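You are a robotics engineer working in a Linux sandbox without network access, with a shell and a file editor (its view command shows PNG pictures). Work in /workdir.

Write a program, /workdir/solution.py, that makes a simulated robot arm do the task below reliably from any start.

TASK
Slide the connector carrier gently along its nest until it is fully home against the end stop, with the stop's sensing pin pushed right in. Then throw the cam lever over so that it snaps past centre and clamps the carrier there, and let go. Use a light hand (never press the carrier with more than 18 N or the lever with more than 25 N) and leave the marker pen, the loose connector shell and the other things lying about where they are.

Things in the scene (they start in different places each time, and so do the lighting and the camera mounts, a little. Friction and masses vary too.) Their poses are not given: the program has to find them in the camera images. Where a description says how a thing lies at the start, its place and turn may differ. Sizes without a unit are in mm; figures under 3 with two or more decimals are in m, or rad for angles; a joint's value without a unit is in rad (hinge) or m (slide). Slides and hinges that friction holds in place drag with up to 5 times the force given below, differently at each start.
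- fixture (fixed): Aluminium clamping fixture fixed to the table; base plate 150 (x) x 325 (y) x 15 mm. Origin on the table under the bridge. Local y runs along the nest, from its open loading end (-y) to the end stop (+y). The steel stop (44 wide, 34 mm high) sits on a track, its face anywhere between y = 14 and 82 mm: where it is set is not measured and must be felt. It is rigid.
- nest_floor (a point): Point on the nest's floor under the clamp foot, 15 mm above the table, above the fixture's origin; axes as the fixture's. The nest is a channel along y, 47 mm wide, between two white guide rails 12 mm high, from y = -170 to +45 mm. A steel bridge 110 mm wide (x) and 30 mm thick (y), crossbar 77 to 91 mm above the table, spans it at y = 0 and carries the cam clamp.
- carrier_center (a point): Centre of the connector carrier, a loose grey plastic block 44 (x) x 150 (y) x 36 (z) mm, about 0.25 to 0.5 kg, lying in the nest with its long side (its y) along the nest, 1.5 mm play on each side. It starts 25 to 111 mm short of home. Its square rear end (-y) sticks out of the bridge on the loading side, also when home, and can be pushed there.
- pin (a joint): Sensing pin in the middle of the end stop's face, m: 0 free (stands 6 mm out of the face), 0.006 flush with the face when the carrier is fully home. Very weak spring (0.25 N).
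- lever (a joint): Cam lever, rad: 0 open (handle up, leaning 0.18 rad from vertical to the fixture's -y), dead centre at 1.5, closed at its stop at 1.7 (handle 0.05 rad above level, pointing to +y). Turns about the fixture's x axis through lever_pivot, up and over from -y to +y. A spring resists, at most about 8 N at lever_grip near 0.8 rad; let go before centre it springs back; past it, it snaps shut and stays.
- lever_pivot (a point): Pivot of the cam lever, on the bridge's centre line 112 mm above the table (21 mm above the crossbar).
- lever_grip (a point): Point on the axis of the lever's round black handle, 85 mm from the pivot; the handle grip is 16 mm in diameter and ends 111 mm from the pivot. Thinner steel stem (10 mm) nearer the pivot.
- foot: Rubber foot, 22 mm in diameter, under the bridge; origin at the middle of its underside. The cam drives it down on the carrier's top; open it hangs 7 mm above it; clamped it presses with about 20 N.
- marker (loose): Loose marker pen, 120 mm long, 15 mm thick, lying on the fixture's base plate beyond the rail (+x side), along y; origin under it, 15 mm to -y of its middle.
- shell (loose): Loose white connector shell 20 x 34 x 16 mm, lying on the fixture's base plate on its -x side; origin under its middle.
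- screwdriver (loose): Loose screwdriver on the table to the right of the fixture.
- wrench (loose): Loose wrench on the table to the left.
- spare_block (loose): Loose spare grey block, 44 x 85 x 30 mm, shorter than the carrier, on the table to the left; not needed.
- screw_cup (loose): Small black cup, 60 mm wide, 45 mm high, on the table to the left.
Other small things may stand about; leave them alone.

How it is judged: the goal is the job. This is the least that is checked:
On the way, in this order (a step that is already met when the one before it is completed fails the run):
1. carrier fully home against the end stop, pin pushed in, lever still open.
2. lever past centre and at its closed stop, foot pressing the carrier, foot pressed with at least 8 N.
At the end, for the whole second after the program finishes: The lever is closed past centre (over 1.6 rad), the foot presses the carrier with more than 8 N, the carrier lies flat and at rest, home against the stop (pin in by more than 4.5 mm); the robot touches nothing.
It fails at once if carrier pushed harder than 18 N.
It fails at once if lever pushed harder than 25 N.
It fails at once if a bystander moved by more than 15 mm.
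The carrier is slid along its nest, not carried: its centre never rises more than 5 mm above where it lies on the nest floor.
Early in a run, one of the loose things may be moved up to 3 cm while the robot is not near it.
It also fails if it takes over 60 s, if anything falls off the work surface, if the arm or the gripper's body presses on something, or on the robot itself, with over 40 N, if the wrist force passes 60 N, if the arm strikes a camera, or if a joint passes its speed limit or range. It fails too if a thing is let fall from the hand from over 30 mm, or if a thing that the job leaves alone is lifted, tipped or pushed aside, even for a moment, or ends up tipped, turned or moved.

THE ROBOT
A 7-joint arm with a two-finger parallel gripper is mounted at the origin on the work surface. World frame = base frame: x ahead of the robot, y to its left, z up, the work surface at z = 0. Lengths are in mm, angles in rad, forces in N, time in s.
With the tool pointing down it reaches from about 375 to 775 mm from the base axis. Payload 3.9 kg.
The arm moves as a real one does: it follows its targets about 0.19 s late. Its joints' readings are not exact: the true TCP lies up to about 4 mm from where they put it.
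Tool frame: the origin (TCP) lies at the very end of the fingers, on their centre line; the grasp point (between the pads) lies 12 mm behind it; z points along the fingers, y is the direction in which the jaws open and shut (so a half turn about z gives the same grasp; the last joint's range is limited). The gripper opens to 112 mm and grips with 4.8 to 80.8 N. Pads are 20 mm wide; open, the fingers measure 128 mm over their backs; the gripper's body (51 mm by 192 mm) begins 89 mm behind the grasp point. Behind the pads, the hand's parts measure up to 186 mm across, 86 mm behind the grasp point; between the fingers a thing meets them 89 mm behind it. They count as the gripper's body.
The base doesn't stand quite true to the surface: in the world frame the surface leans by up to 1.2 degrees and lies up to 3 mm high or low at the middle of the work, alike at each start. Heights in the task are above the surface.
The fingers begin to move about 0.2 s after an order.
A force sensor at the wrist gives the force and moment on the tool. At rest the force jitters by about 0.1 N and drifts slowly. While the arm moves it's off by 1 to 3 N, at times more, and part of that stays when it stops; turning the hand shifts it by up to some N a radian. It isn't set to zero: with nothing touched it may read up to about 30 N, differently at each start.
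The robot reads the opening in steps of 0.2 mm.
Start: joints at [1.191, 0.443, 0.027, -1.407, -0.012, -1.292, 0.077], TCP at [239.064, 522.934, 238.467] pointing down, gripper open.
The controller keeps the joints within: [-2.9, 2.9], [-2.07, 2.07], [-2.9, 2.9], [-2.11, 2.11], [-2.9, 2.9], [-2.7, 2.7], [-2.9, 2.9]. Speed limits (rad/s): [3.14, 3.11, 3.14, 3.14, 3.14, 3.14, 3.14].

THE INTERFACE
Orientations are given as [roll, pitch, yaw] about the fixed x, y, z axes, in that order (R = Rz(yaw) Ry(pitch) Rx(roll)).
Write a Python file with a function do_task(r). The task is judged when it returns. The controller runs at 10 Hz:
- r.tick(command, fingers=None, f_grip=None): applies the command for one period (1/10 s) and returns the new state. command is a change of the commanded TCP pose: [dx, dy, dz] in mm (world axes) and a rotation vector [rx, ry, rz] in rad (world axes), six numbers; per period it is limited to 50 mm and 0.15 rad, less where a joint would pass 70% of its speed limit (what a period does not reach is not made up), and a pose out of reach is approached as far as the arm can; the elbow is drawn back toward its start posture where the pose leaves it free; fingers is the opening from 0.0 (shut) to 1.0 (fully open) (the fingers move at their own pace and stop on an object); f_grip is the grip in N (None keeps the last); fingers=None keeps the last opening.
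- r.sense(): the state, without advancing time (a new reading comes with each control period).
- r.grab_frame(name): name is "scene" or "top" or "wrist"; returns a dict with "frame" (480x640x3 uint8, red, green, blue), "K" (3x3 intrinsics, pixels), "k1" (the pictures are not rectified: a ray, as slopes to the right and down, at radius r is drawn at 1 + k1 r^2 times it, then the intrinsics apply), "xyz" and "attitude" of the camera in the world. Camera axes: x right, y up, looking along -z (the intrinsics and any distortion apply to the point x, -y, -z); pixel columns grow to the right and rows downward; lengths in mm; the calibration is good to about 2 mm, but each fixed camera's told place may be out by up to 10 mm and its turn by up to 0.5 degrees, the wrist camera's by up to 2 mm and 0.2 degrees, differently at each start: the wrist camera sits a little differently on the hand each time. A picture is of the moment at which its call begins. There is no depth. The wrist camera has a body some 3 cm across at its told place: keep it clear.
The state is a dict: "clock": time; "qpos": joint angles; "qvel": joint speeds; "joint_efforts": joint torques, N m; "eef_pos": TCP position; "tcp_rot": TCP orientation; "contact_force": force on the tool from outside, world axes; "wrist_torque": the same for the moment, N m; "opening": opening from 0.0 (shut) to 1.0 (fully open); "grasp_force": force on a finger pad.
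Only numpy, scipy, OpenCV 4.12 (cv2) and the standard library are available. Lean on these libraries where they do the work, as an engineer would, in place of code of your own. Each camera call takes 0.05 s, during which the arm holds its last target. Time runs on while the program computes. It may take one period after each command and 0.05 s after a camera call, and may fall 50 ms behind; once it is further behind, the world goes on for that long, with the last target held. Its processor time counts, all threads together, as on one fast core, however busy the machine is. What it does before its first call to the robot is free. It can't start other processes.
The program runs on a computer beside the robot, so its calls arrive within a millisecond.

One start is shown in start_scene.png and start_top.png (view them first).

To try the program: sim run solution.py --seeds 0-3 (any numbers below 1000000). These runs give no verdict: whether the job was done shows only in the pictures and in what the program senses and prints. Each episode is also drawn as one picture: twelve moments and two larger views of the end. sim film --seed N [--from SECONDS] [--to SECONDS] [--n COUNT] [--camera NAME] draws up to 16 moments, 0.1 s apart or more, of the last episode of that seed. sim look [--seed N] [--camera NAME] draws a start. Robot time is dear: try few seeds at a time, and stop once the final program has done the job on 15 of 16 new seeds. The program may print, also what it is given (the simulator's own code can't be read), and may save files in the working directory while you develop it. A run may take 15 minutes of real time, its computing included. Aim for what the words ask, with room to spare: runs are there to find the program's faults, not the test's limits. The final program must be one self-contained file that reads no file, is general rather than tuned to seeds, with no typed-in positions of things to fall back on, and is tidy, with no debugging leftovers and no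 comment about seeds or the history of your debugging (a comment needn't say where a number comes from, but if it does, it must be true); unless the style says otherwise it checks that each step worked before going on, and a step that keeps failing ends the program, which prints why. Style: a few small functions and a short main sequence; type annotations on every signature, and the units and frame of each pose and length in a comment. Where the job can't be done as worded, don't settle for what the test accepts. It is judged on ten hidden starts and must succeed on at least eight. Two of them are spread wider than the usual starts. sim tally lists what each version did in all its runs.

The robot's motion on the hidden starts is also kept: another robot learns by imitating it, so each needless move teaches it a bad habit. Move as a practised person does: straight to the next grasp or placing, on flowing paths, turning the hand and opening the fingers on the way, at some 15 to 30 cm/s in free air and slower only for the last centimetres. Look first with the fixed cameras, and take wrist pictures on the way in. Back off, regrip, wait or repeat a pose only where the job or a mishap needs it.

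View /workdir/start_scene.png

View /workdir/start_top.png

```bash
cd /workdir; ls -la; sim --help; sim run --help; sim look --help; sim film --help; python3 -c "import sys;print(sys.version)"; nproc
```

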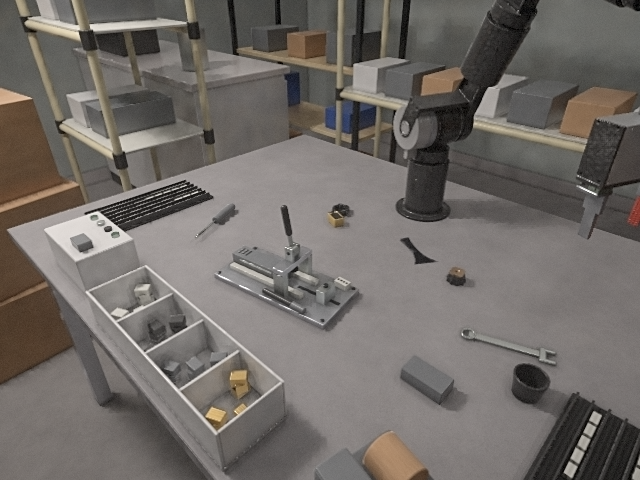

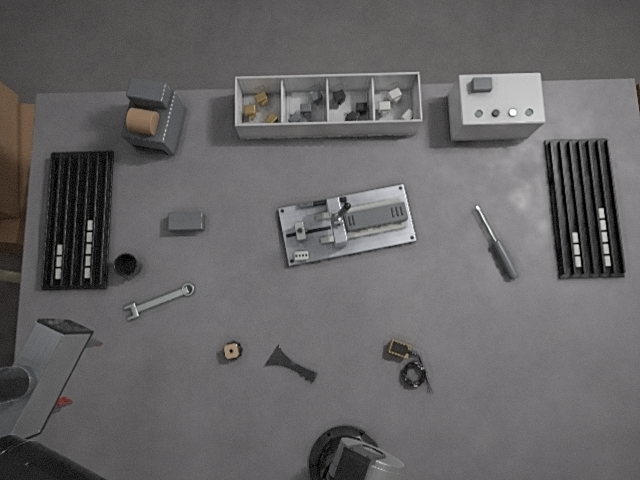

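```text
total 856
drwxr-xr-x  3 agent agent   4096 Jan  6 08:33 .
drwxr-xr-x 23 root  root    4096 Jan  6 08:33 ..
drwxr-xr-x  2 agent agent   4096 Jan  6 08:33 pics
-rw-r--r--  1 agent agent 444301 Jan  1  1970 start_scene.png
-rw-r--r--  1 agent agent 415457 Jan  1  1970 start_top.png
usage: sim [-h] {run,look,film,tally} ...

positional arguments:
  {run,look,film,tally}

options:
  -h, --help            show this help message and exit
usage: sim run [-h] [--seeds SEEDS] [--film] program

positional arguments:
  program

options:
  -h, --help     show this help message and exit
  --seeds SEEDS
  --film
usage: sim look [-h] [--seed SEED] [--camera CAMERA]

options:
  -h, --help       show this help message and exit
  --seed SEED
  --camera CAMERA
usage: sim film [-h] [--seed SEED] [--from START] [--to STOP] [--n N]
                [--camera CAMERA]

options:
  -h, --help       show this help message and exit
  --seed SEED
  --from START
  --to STOP
  --n N
  --camera CAMERA
3.13.15 (main, Aug  5 2026, 12:25:43) [GCC 15.3.0]
4
```

```bash
cd /workdir; mkdir -p d; cat > probe.py <<'E'
import pickle, time, numpy as np, os
def do_task(r):
    s=r.sense(); print(s)
    out={n:r.grab_frame(n) for n in ("scene","top","wrist")}
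    out['s']=s
    for n in ("scene","top","wrist"): print(n,{k:v for k,v in out[n].items() if k!='frame'})
    pickle.dump(out,open(f"/workdir/d/p{time.time_ns()}.pkl","wb"))
E
sim run probe.py --seeds 0-7 | head -60; ls d pics; sim tally
```

```text
seed 0: ran (1.45 s)
  peaks (forces smoothed over 0.04 s; joint_speed as a share of its limit): {'wrist_N': 0.16, 'joint_speed': 0.0}
  printed:
    {'clock': 0.0, 'qpos': array([ 1.19087967,  0.44351006,  0.02751633, -1.40801359, -0.01210154,
           -1.29165316,  0.07703577]), 'qvel': array([-0.00321138, -0.00123586, -0.00277516,  0.00031937,  0.00178693,
            0.00458562,  0.0005564 ]), 'joint_efforts': array([ 2.54040885e-02, -3.25498801e+01, -1.41865577e+00,  1.78547647e+01,
           -7.13870472e-01,  1.97862072e-02,  1.90472393e-02]), 'eef_pos': array([238.85766269, 522.62799011, 237.84226233]), 'tcp_rot': array([-3.14152422e+00,  1.42683206e-03,  1.14205038e+00]), 'contact_force': array([  3.54924682,   6.67104997, -11.16440129]), 'wrist_torque': array([ 0.15545013, -0.20373724, -0.07409901]), 'grasp_force': 0.0, 'opening': 1.0000089206066012}
    scene {'K': array([[432.34480998,   0.        , 322.7968882 ],
           [  0.        , 432.34480998, 234.55371686],
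           [  0.        ,   0.        ,   1.        ]]), 'k1': 0.02756715903965214, 'xyz': array([1076.68318439,  618.0042958 ,  679.30778298]), 'attitude': array([ 0.97005491, -0.0048893 ,  2.35732915])}
    top {'K': array([[505.51669019,   0.        , 314.60509601],
           [  0.        , 505.51669019, 236.98209074],
           [  0.        ,   0.        ,   1.        ]]), 'k1': 0.0055126117599107365, 'xyz': array([ 329.18065929,   49.71460366, 1261.14833419]), 'attitude': array([ 0.17231213, -0.01135522, -1.58093886])}
    wrist {'K': array([[438.61114774,   0.        , 321.29889769],
           [  0.        , 438.61114774, 236.71682925],
           [  0.        ,   0.        ,   1.        ]]), 'k1': -0.03049856683527548, 'xyz': array([284.70364662, 579.85200573, 428.15210898]), 'attitude': array([-0.23573693,  0.00078947, -0.42894982])}
seed 1: ran (1.45 s)
  peaks (forces smoothed over 0.04 s; joint_speed as a share of its limit): {'wrist_N': 0.16, 'joint_speed': 0.0}
  printed:
    {'clock': 0.0, 'qpos': array([ 1.1909026 ,  0.44353108,  0.02748434, -1.40803642, -0.01209506,
           -1.29159249,  0.07699044]), 'qvel': array([-2.73600973e-03, -2.85967915e-05,  3.42693601e-03,  3.13161988e-03,
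            2.19498547e-03,  2.11809179e-03,  1.48773367e-03]), 'joint_efforts': array([ 2.81816601e-02, -3.25292123e+01, -1.40872002e+00,  1.78793674e+01,
           -6.95459884e-01,  2.77240791e-02,  1.87236376e-02]), 'eef_pos': array([238.86168115, 522.63448369, 237.82283409]), 'tcp_rot': array([-3.14152970e+00,  1.40991265e-03,  1.14208822e+00]), 'contact_force': array([ 0.95182212, -6.46708407, -2.88178901]), 'wrist_torque': array([-0.06575747,  0.01968564, -0.08170363]), 'grasp_force': 0.0, 'opening': 1.0000089206066012}
    scene {'K': array([[432.34480998,   0.        , 322.7968882 ],
           [  0.        , 432.34480998, 234.55371686],
           [  0.        ,   0.        ,   1.        ]]), 'k1': 0.02756715903965214, 'xyz': array([1081.17777152,  597.34169167,  637.30191176]), 'attitude': array([ 9.84438530e-01, -8.55074778e-04,  2.32960229e+00])}
    top {'K': array([[505.51669019,   0.        , 314.60509601],
           [  0.        , 505.51669019, 236.98209074],
           [  0.        ,   0.        ,   1.        ]]), 'k1': 0.0055126117599107365, 'xyz': array([ 306.73993689,   61.97377741, 1278.92676898]), 'attitude': array([ 0.18112696, -0.00288764, -1.59052197])}
    wrist {'K': array([[438.61114774,   0.        , 321.29889769],
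           [  0.        , 438.61114774, 236.71682925],
           [  0.        ,   0.        ,   1.        ]]), 'k1': -0.03049856683527548, 'xyz': array([284.70295028, 579.85245202, 428.14993849]), 'attitude': array([-0.23573693,  0.00078947, -0.42894982])}
seed 2: ran (1.45 s)
  peaks (forces smoothed over 0.04 s; joint_speed as a share of its limit): {'wrist_N': 0.16, 'joint_speed': 0.0}
  printed:
    {'clock': 0.0, 'qpos': array([ 1.19093347,  0.44353186,  0.0274991 , -1.40801573, -0.01212001,
           -1.29157409,  0.07700572]), 'qvel': array([ 0.00206586,  0.00126843,  0.00186522, -0.00205056,  0.00179369,
            0.00045939,  0.00048286]), 'joint_efforts': array([ 2.50312340e-02, -3.25481830e+01, -1.43960963e+00,  1.78545393e+01,
           -7.08208316e-01,  2.11888994e-02, -3.30822233e-03]), 'eef_pos': array([238.85235099, 522.65836966, 237.83050742]), 'tcp_rot': array([-3.14154441e+00,  1.37018026e-03,  1.14212377e+00]), 'contact_force': array([-0.26671445, -2.37607818, -9.60956346]), 'wrist_torque': array([ 0.09582341,  0.12832637, -0.03565675]), 'grasp_force': 0.0, 'opening': 1.0000089206066012}
    scene {'K': array([[432.34480998,   0.        , 322.7968882 ],
           [  0.        , 432.34480998, 234.55371686],
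           [  0.        ,   0.        ,   1.        ]]), 'k1': 0.02756715903965214, 'xyz': array([1094.69702059,  627.20330321,  661.00657871]), 'attitude': array([0.98446963, 0.02544587, 2.35329284])}
    top {'K': array([[505.51669019,   0.        , 314.60509601],
           [  0.        , 505.51669019, 236.98209074],
           [  0.        ,   0.        ,   1.        ]]), 'k1': 0.0055126117599107365, 'xyz': array([ 321.68264861,   77.11226402, 1288.54524221]), 'attitude': array([ 0.17759483, -0.03644424, -1.55701875])}
    wrist {'K': array([[438.61114774,   0.        , 321.29889769],
           [  0.        , 438.61114774, 236.71682925],
           [  0.        ,   0.        ,   1.        ]]), 'k1': -0.03049856683527548, 'xyz': array([284.70381809, 579.85447272, 428.14790632]), 'attitude': array([-0.23573693,  0.00078947, -0.42894982])}
seed 3: ran (1.45 s)
  peaks (forces smoothed over 0.04 s; joint_speed as a share of its limit): {'wrist_N': 0.16, 'joint_speed': 0.0}
  printed:
    {'clock': 0.0, 'qpos': array([ 1.19091123,  0.44352774,  0.02747619, -1.40801833, -0.01206419,
           -1.29160457,  0.07701296]), 'qvel': array([ 3.68992361e-04,  1.91000996e-03, -7.24440787e-04, -1.29367550e-03,
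            2.18743670e-04, -2.32739495e-03,  5.89360649e-05]), 'joint_efforts': array([ 4.60144085e-02, -3.25393572e+01, -1.42881922e+00,  1.78356644e+01,
           -7.08745640e-01,  3.31849921e-02,  2.30370898e-02]), 'eef_pos': array([238.85255327, 522.64130464, 237.83046908]), 'tcp_rot': array([-3.14150309e+00,  1.40270368e-03,  1.14205824e+00]), 'contact_force': array([3.18141852, 0.06448995, 0.4480534 ]), 'wrist_torque': array([ 0.00154922, -0.04603447, -0.02508804]), 'grasp_force': 0.0, 'opening': 1.0000089206066012}
    scene {'K': array([[432.34480998,   0.        , 322.7968882 ],
           [  0.        , 432.34480998, 234.55371686],
           [  0.        ,   0.        ,   1.        ]]), 'k1': 0.02756715903965214, 'xyz': array([1095.223526  ,  612.68215477,  662.71463657]), 'attitude': array([0.97986565, 0.01496137, 2.3491981 ])}
    top {'K': array([[505.51669019,   0.        , 314.60509601],
           [  0.        , 505.51669019, 236.98209074],
d:
p1799224994551315453.pkl
p1799224994652822367.pkl
p1799224994660167226.pkl
p1799224994681430135.pkl
p1799224996938987460.pkl
p1799224996965841729.pkl
p1799224997136991519.pkl
p1799224997191585305.pkl

pics:
version 1, probe.py: 6 runs, on seeds 0-5; peak wrist force 0 N, highest fall 0 mm, largest shift of a thing to be left alone 0 mm
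The program as it stands hasn't run.
```

```bash
cd /workdir; cat > v.py <<'E'
import pickle,glob,cv2,numpy as np
fs=sorted(glob.glob('d/p*.pkl'))
T=[];S=[]
for f in fs:
    d=pickle.load(open(f,'rb'))
    print(f,d['top']['xyz'],d['top']['attitude'])
    T.append(d['top']['frame'][...,::-1]);S.append(d['scene']['frame'][...,::-1])
cv2.imwrite('t.png',np.vstack([np.hstack(T[i:i+2]) for i in range(0,8,2)]))
cv2.imwrite('s.png',np.vstack([np.hstack(S[i:i+2]) for i in range(0,8,2)]))
cv2.imwrite('z.png',np.vstack([cv2.resize(T[0][150:310,230:470],None,fx=5,fy=5,interpolation=cv2.INTER_CUBIC),cv2.resize(S[0][190:350,170:410],None,fx=5,fy=5,interpolation=cv2.INTER_CUBIC)]))
cv2.imwrite('w.png',d['wrist']['frame'][...,::-1])
E
python3 v.py; sim tally
```

View /workdir/t.png

View /workdir/z.png

View /workdir/w.png

```text
d/p1799224994551315453.pkl [ 334.2470285    60.56445789 1288.76698034] [ 0.14583058 -0.00529566 -1.54745934]
d/p1799224994652822367.pkl [ 306.73993689   61.97377741 1278.92676898] [ 0.18112696 -0.00288764 -1.59052197]
d/p1799224994660167226.pkl [ 329.18065929   49.71460366 1261.14833419] [ 0.17231213 -0.01135522 -1.58093886]
d/p1799224994681430135.pkl [ 321.68264861   77.11226402 1288.54524221] [ 0.17759483 -0.03644424 -1.55701875]
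d/p1799224996938987460.pkl [ 308.61747853   48.30704888 1280.70157405] [ 0.18230932  0.00425028 -1.56163062]
d/p1799224996965841729.pkl [ 318.76350775   72.41658109 1269.30317397] [ 0.16937147 -0.02650808 -1.5895355 ]
d/p1799224997136991519.pkl [ 344.16512506   47.47063878 1274.80311099] [ 0.15755204 -0.01536739 -1.55659627]
d/p1799224997191585305.pkl [ 302.52023549   50.28517144 1264.09670031] [ 0.18868516  0.0016825  -1.53948474]
version 1, probe.py: 8 runs, on seeds 0-7; peak wrist force 0 N, highest fall 0 mm, largest shift of a thing to be left alone 0 mm
The program as it stands hasn't run.
```

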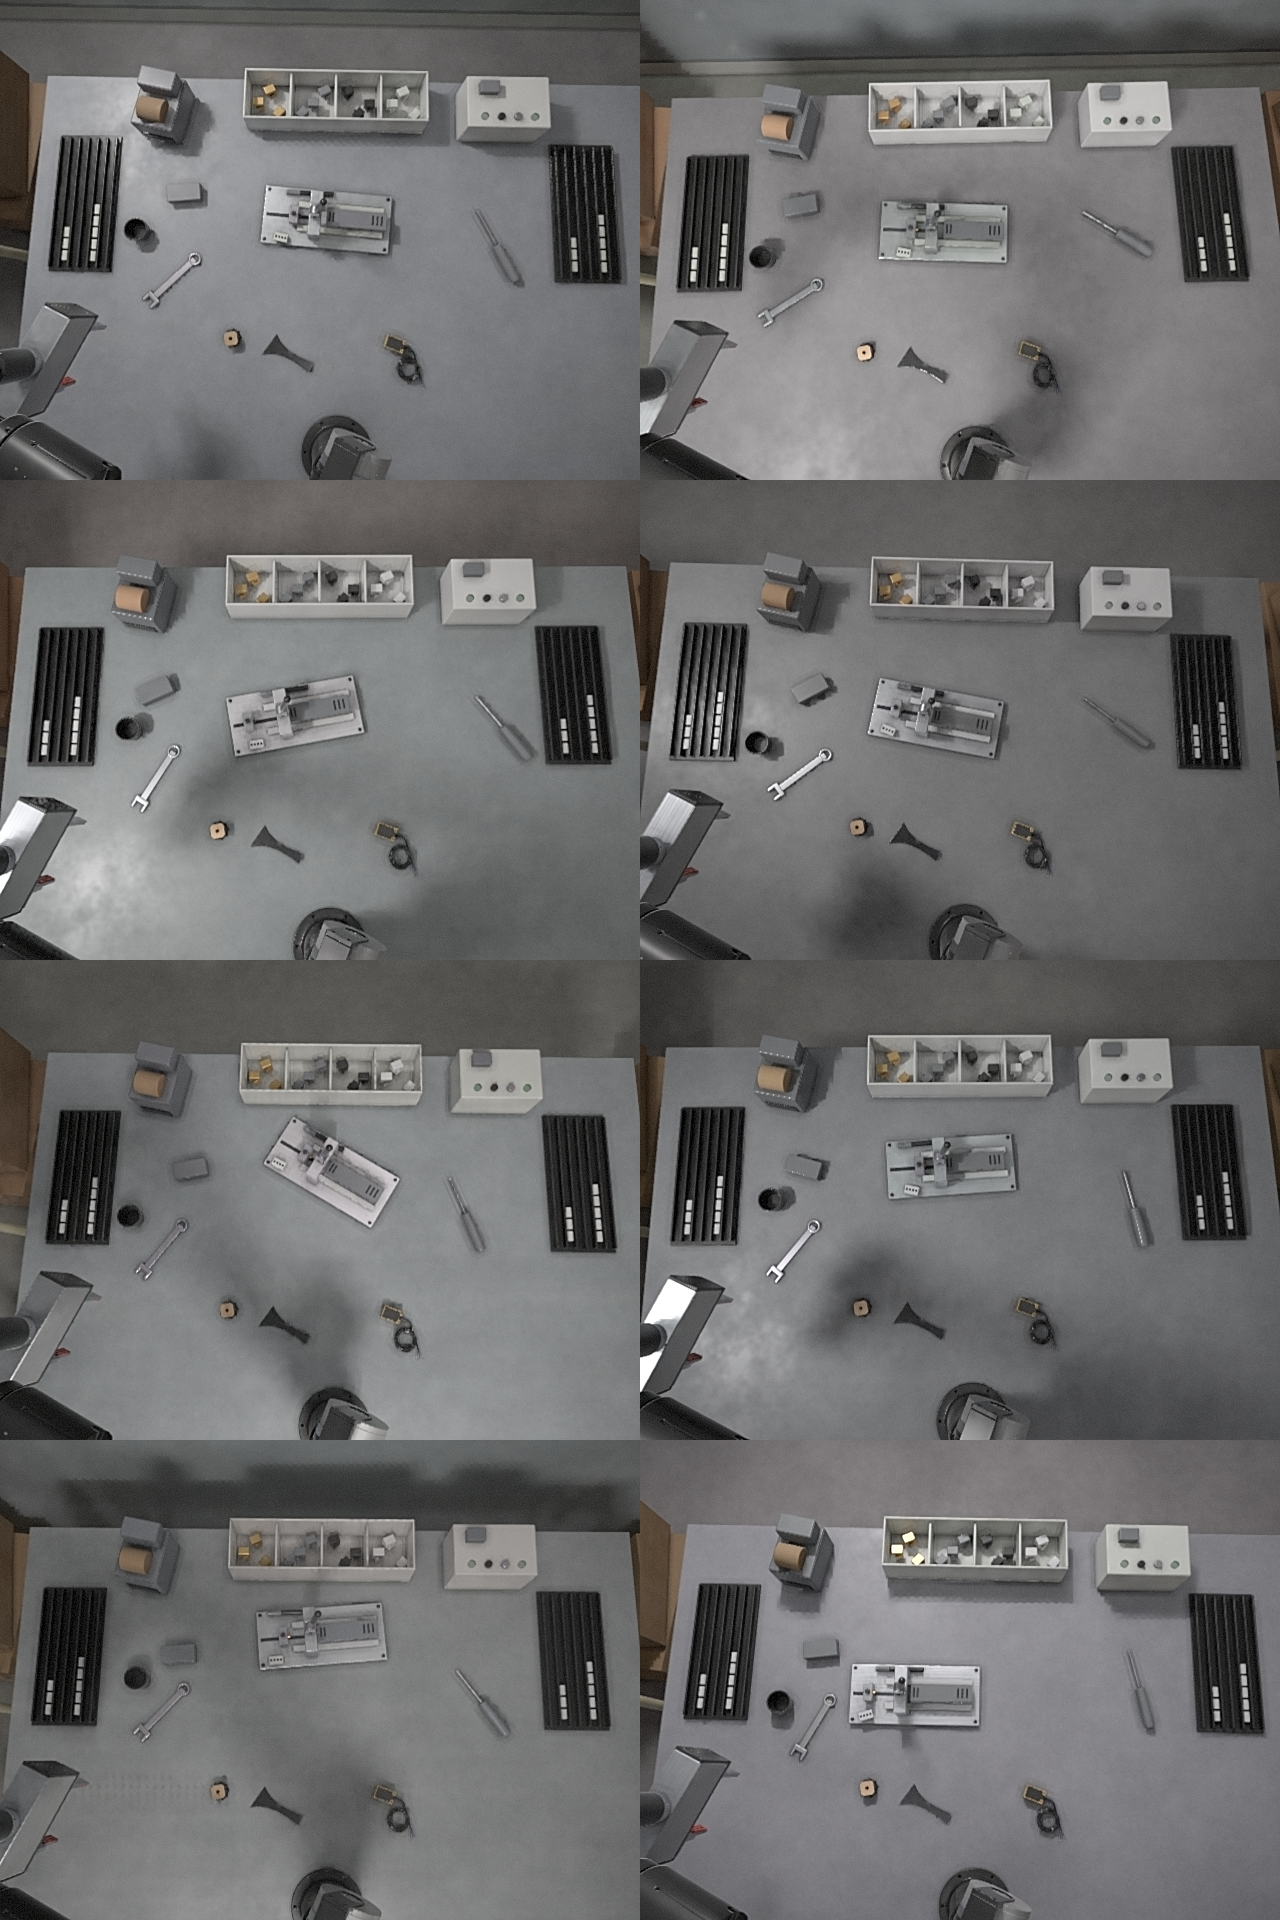

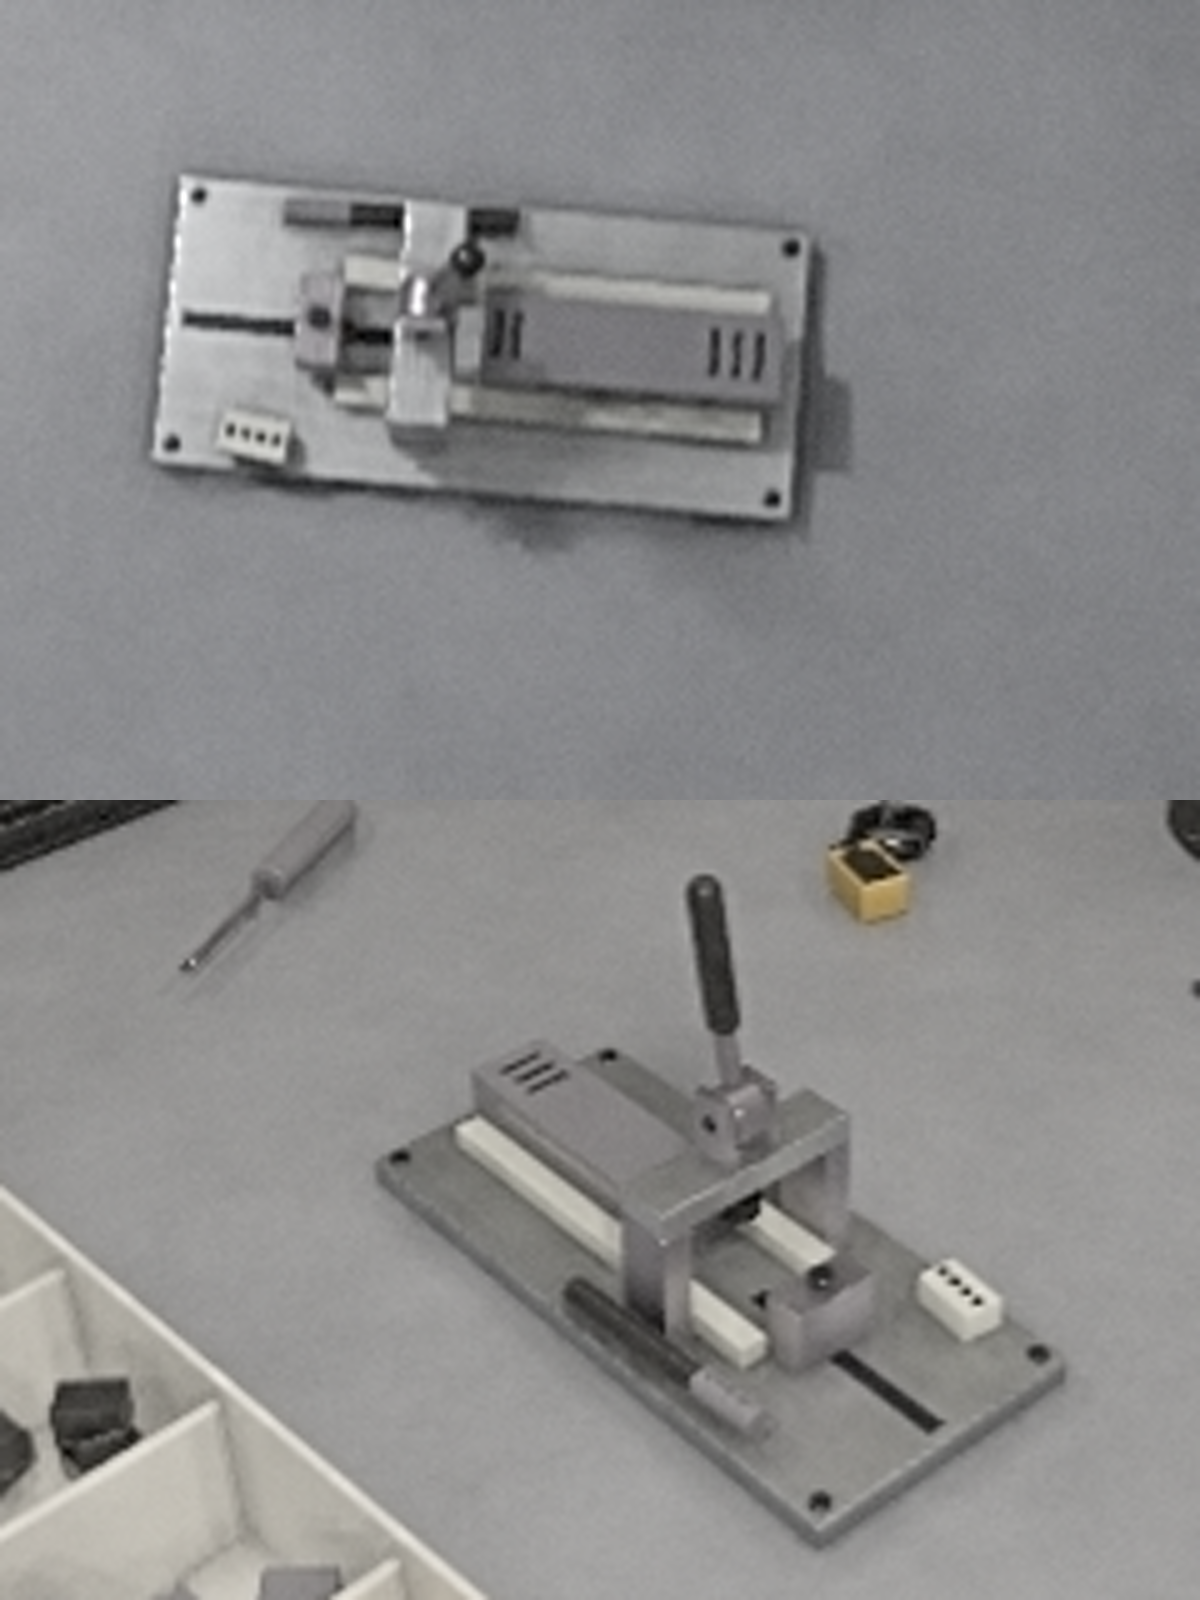

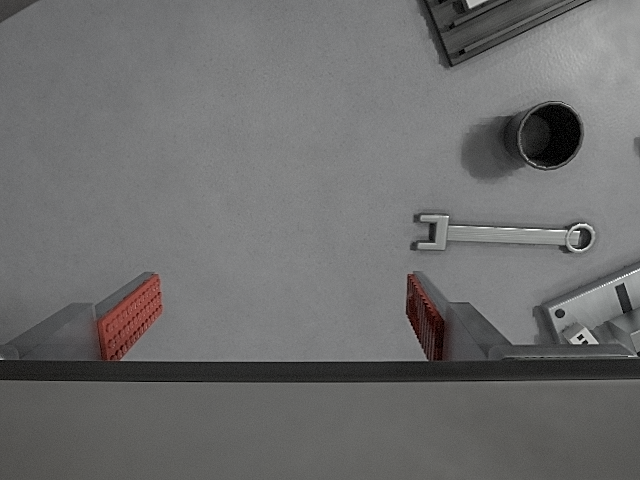

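```bash
cd /workdir; cat > lib.py <<'E'
import numpy as np, cv2
from scipy.spatial.transform import Rotation as Rot
from scipy import ndimage
def project(shot,P):
    R=Rot.from_euler('xyz',shot['attitude']).as_matrix()
    c=(np.asarray(P,float)-shot['xyz'])@R
    s=np.stack([c[...,0]/-c[...,2],c[...,1]/c[...,2]],-1)
    s=s*(1+shot['k1']*(s**2).sum(-1,keepdims=True))
    K=shot['K'];return s*[K[0,0],K[1,1]]+K[:2,2]
def ortho(shot,R,t,xs,ys,z,gray=True):
    X,Y=np.meshgrid(xs,ys,indexing='ij')
    uv=project(shot,np.stack([X,Y,np.full_like(X,z)],-1)@R.T+t).astype(np.float32)
    im=cv2.cvtColor(shot['frame'],cv2.COLOR_RGB2GRAY) if gray else shot['frame'][...,::-1]
    return cv2.remap(im,uv,None,cv2.INTER_CUBIC)
def coarse(shot,L=307,W=132):
    xs=np.arange(250,900,2.);ys=np.arange(-450,500,2.)
    im=ortho(shot,np.eye(3),0,xs,ys,16.).astype(np.float32)
    g=cv2.GaussianBlur(im,(0,0),0.8)
    cl=cv2.morphologyEx(g,cv2.MORPH_CLOSE,cv2.getStructuringElement(cv2.MORPH_ELLIPSE,(9,9)))
    d=1-g/np.maximum(cl,1)
    pk=np.argwhere((d==ndimage.maximum_filter(d,5))&(d>.3))
    P=np.c_[xs[pk[:,0]],ys[pk[:,1]]]
    from scipy.spatial import cKDTree
    T=cKDTree(P);out=[]
    D=np.linalg.norm(P[:,None]-P[None],axis=-1)
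    for i,j in np.argwhere(abs(D-L)<10):
        e=(P[j]-P[i])/D[i,j];n=np.array([e[1],-e[0]])
        dd,k=T.query([P[i]+W*n,P[j]+W*n])
        if dd.max()<7:
            q=P[[i,j,*k]];c=q.mean(0)
            idx=[i,j,*k]
            out.append((np.mean([cl[tuple(pk[m])] for m in idx])*min(d[tuple(pk[m])] for m in idx),c,np.arctan2(n[1],n[0]),q))
    out.sort(key=lambda o:-o[0]);return out,len(P)
E
cat > v2.py <<'E'
from lib import *
import pickle,glob
ims=[]
for f in sorted(glob.glob('d/p*.pkl')):
    d=pickle.load(open(f,'rb'));o,n=coarse(d['top'])
    print(n,len(o),[(round(float(a[0])),a[1],round(float(a[2]),2)) for a in o[:4]])
    a=[b for b in o[:2] if abs(b[2])<1.5][0];q=a[3]
    print('   ',[np.linalg.norm(q[i]-q[j]).round(1) for i,j in((0,1),(2,3),(0,2),(1,3))])
    ims.append(ortho(d['top'],Rot.from_euler('z',a[2]).as_matrix(),np.r_[a[1],0],np.arange(-100,100,.6),np.arange(-190,190,.6),16.,False))
cv2.imwrite('z.png',np.vstack([np.hstack(ims[i:i+2]) for i in range(0,8,2)]))
E
python3 v2.py
```

View /workdir/z.png

```text
161 6 [(112, array([569. ,  29.5]), -0.07), (112, array([569. ,  29.5]), 3.08), (45, array([707.5,  -2.5]), 1.69), (45, array([711.,  -3.]), -1.42)]
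    [np.float64(304.7), np.float64(306.7), np.float64(130.4), np.float64(130.2)]
96 2 [(91, array([554.,  82.]), -0.05), (91, array([554.,  82.]), 3.09)]
    [np.float64(304.4), np.float64(304.4), np.float64(128.2), np.float64(128.2)]
127 2 [(123, array([552.5,  84. ]), 0.17), (123, array([552.5,  84. ]), -2.96)]
    [np.float64(306.4), np.float64(306.8), np.float64(131.8), np.float64(129.9)]
146 6 [(105, array([549.5,  81. ]), -0.18), (105, array([549.5,  81. ]), 2.97), (34, array([726., 155.]), -1.56), (34, array([726., 155.]), 1.58)]
    [np.float64(306.8), np.float64(306.4), np.float64(132.2), np.float64(130.2)]
112 2 [(126, array([611.5,  14.5]), -0.54), (126, array([611.5,  14.5]), 2.61)]
    [np.float64(303.2), np.float64(303.9), np.float64(131.0), np.float64(128.3)]
143 3 [(100, array([614.5,  45. ]), 0.05), (100, array([614.5,  45. ]), -3.08), (37, array([742. , -69.5]), -1.67)]
    [np.float64(304.4), np.float64(304.5), np.float64(130.1), np.float64(128.1)]
96 2 [(91, array([654.,  16.]), 0.1), (91, array([654.,  16.]), -3.04)]
    [np.float64(305.5), np.float64(305.5), np.float64(130.6), np.float64(130.6)]
182 4 [(130, array([494. , 158.5]), 0.01), (130, array([494. , 158.5]), -3.14), (52, array([725., 241.]), -1.96), (52, array([725., 241.]), 1.19)]
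    [np.float64(304.0), np.float64(306.0), np.float64(130.0), np.float64(130.0)]
```

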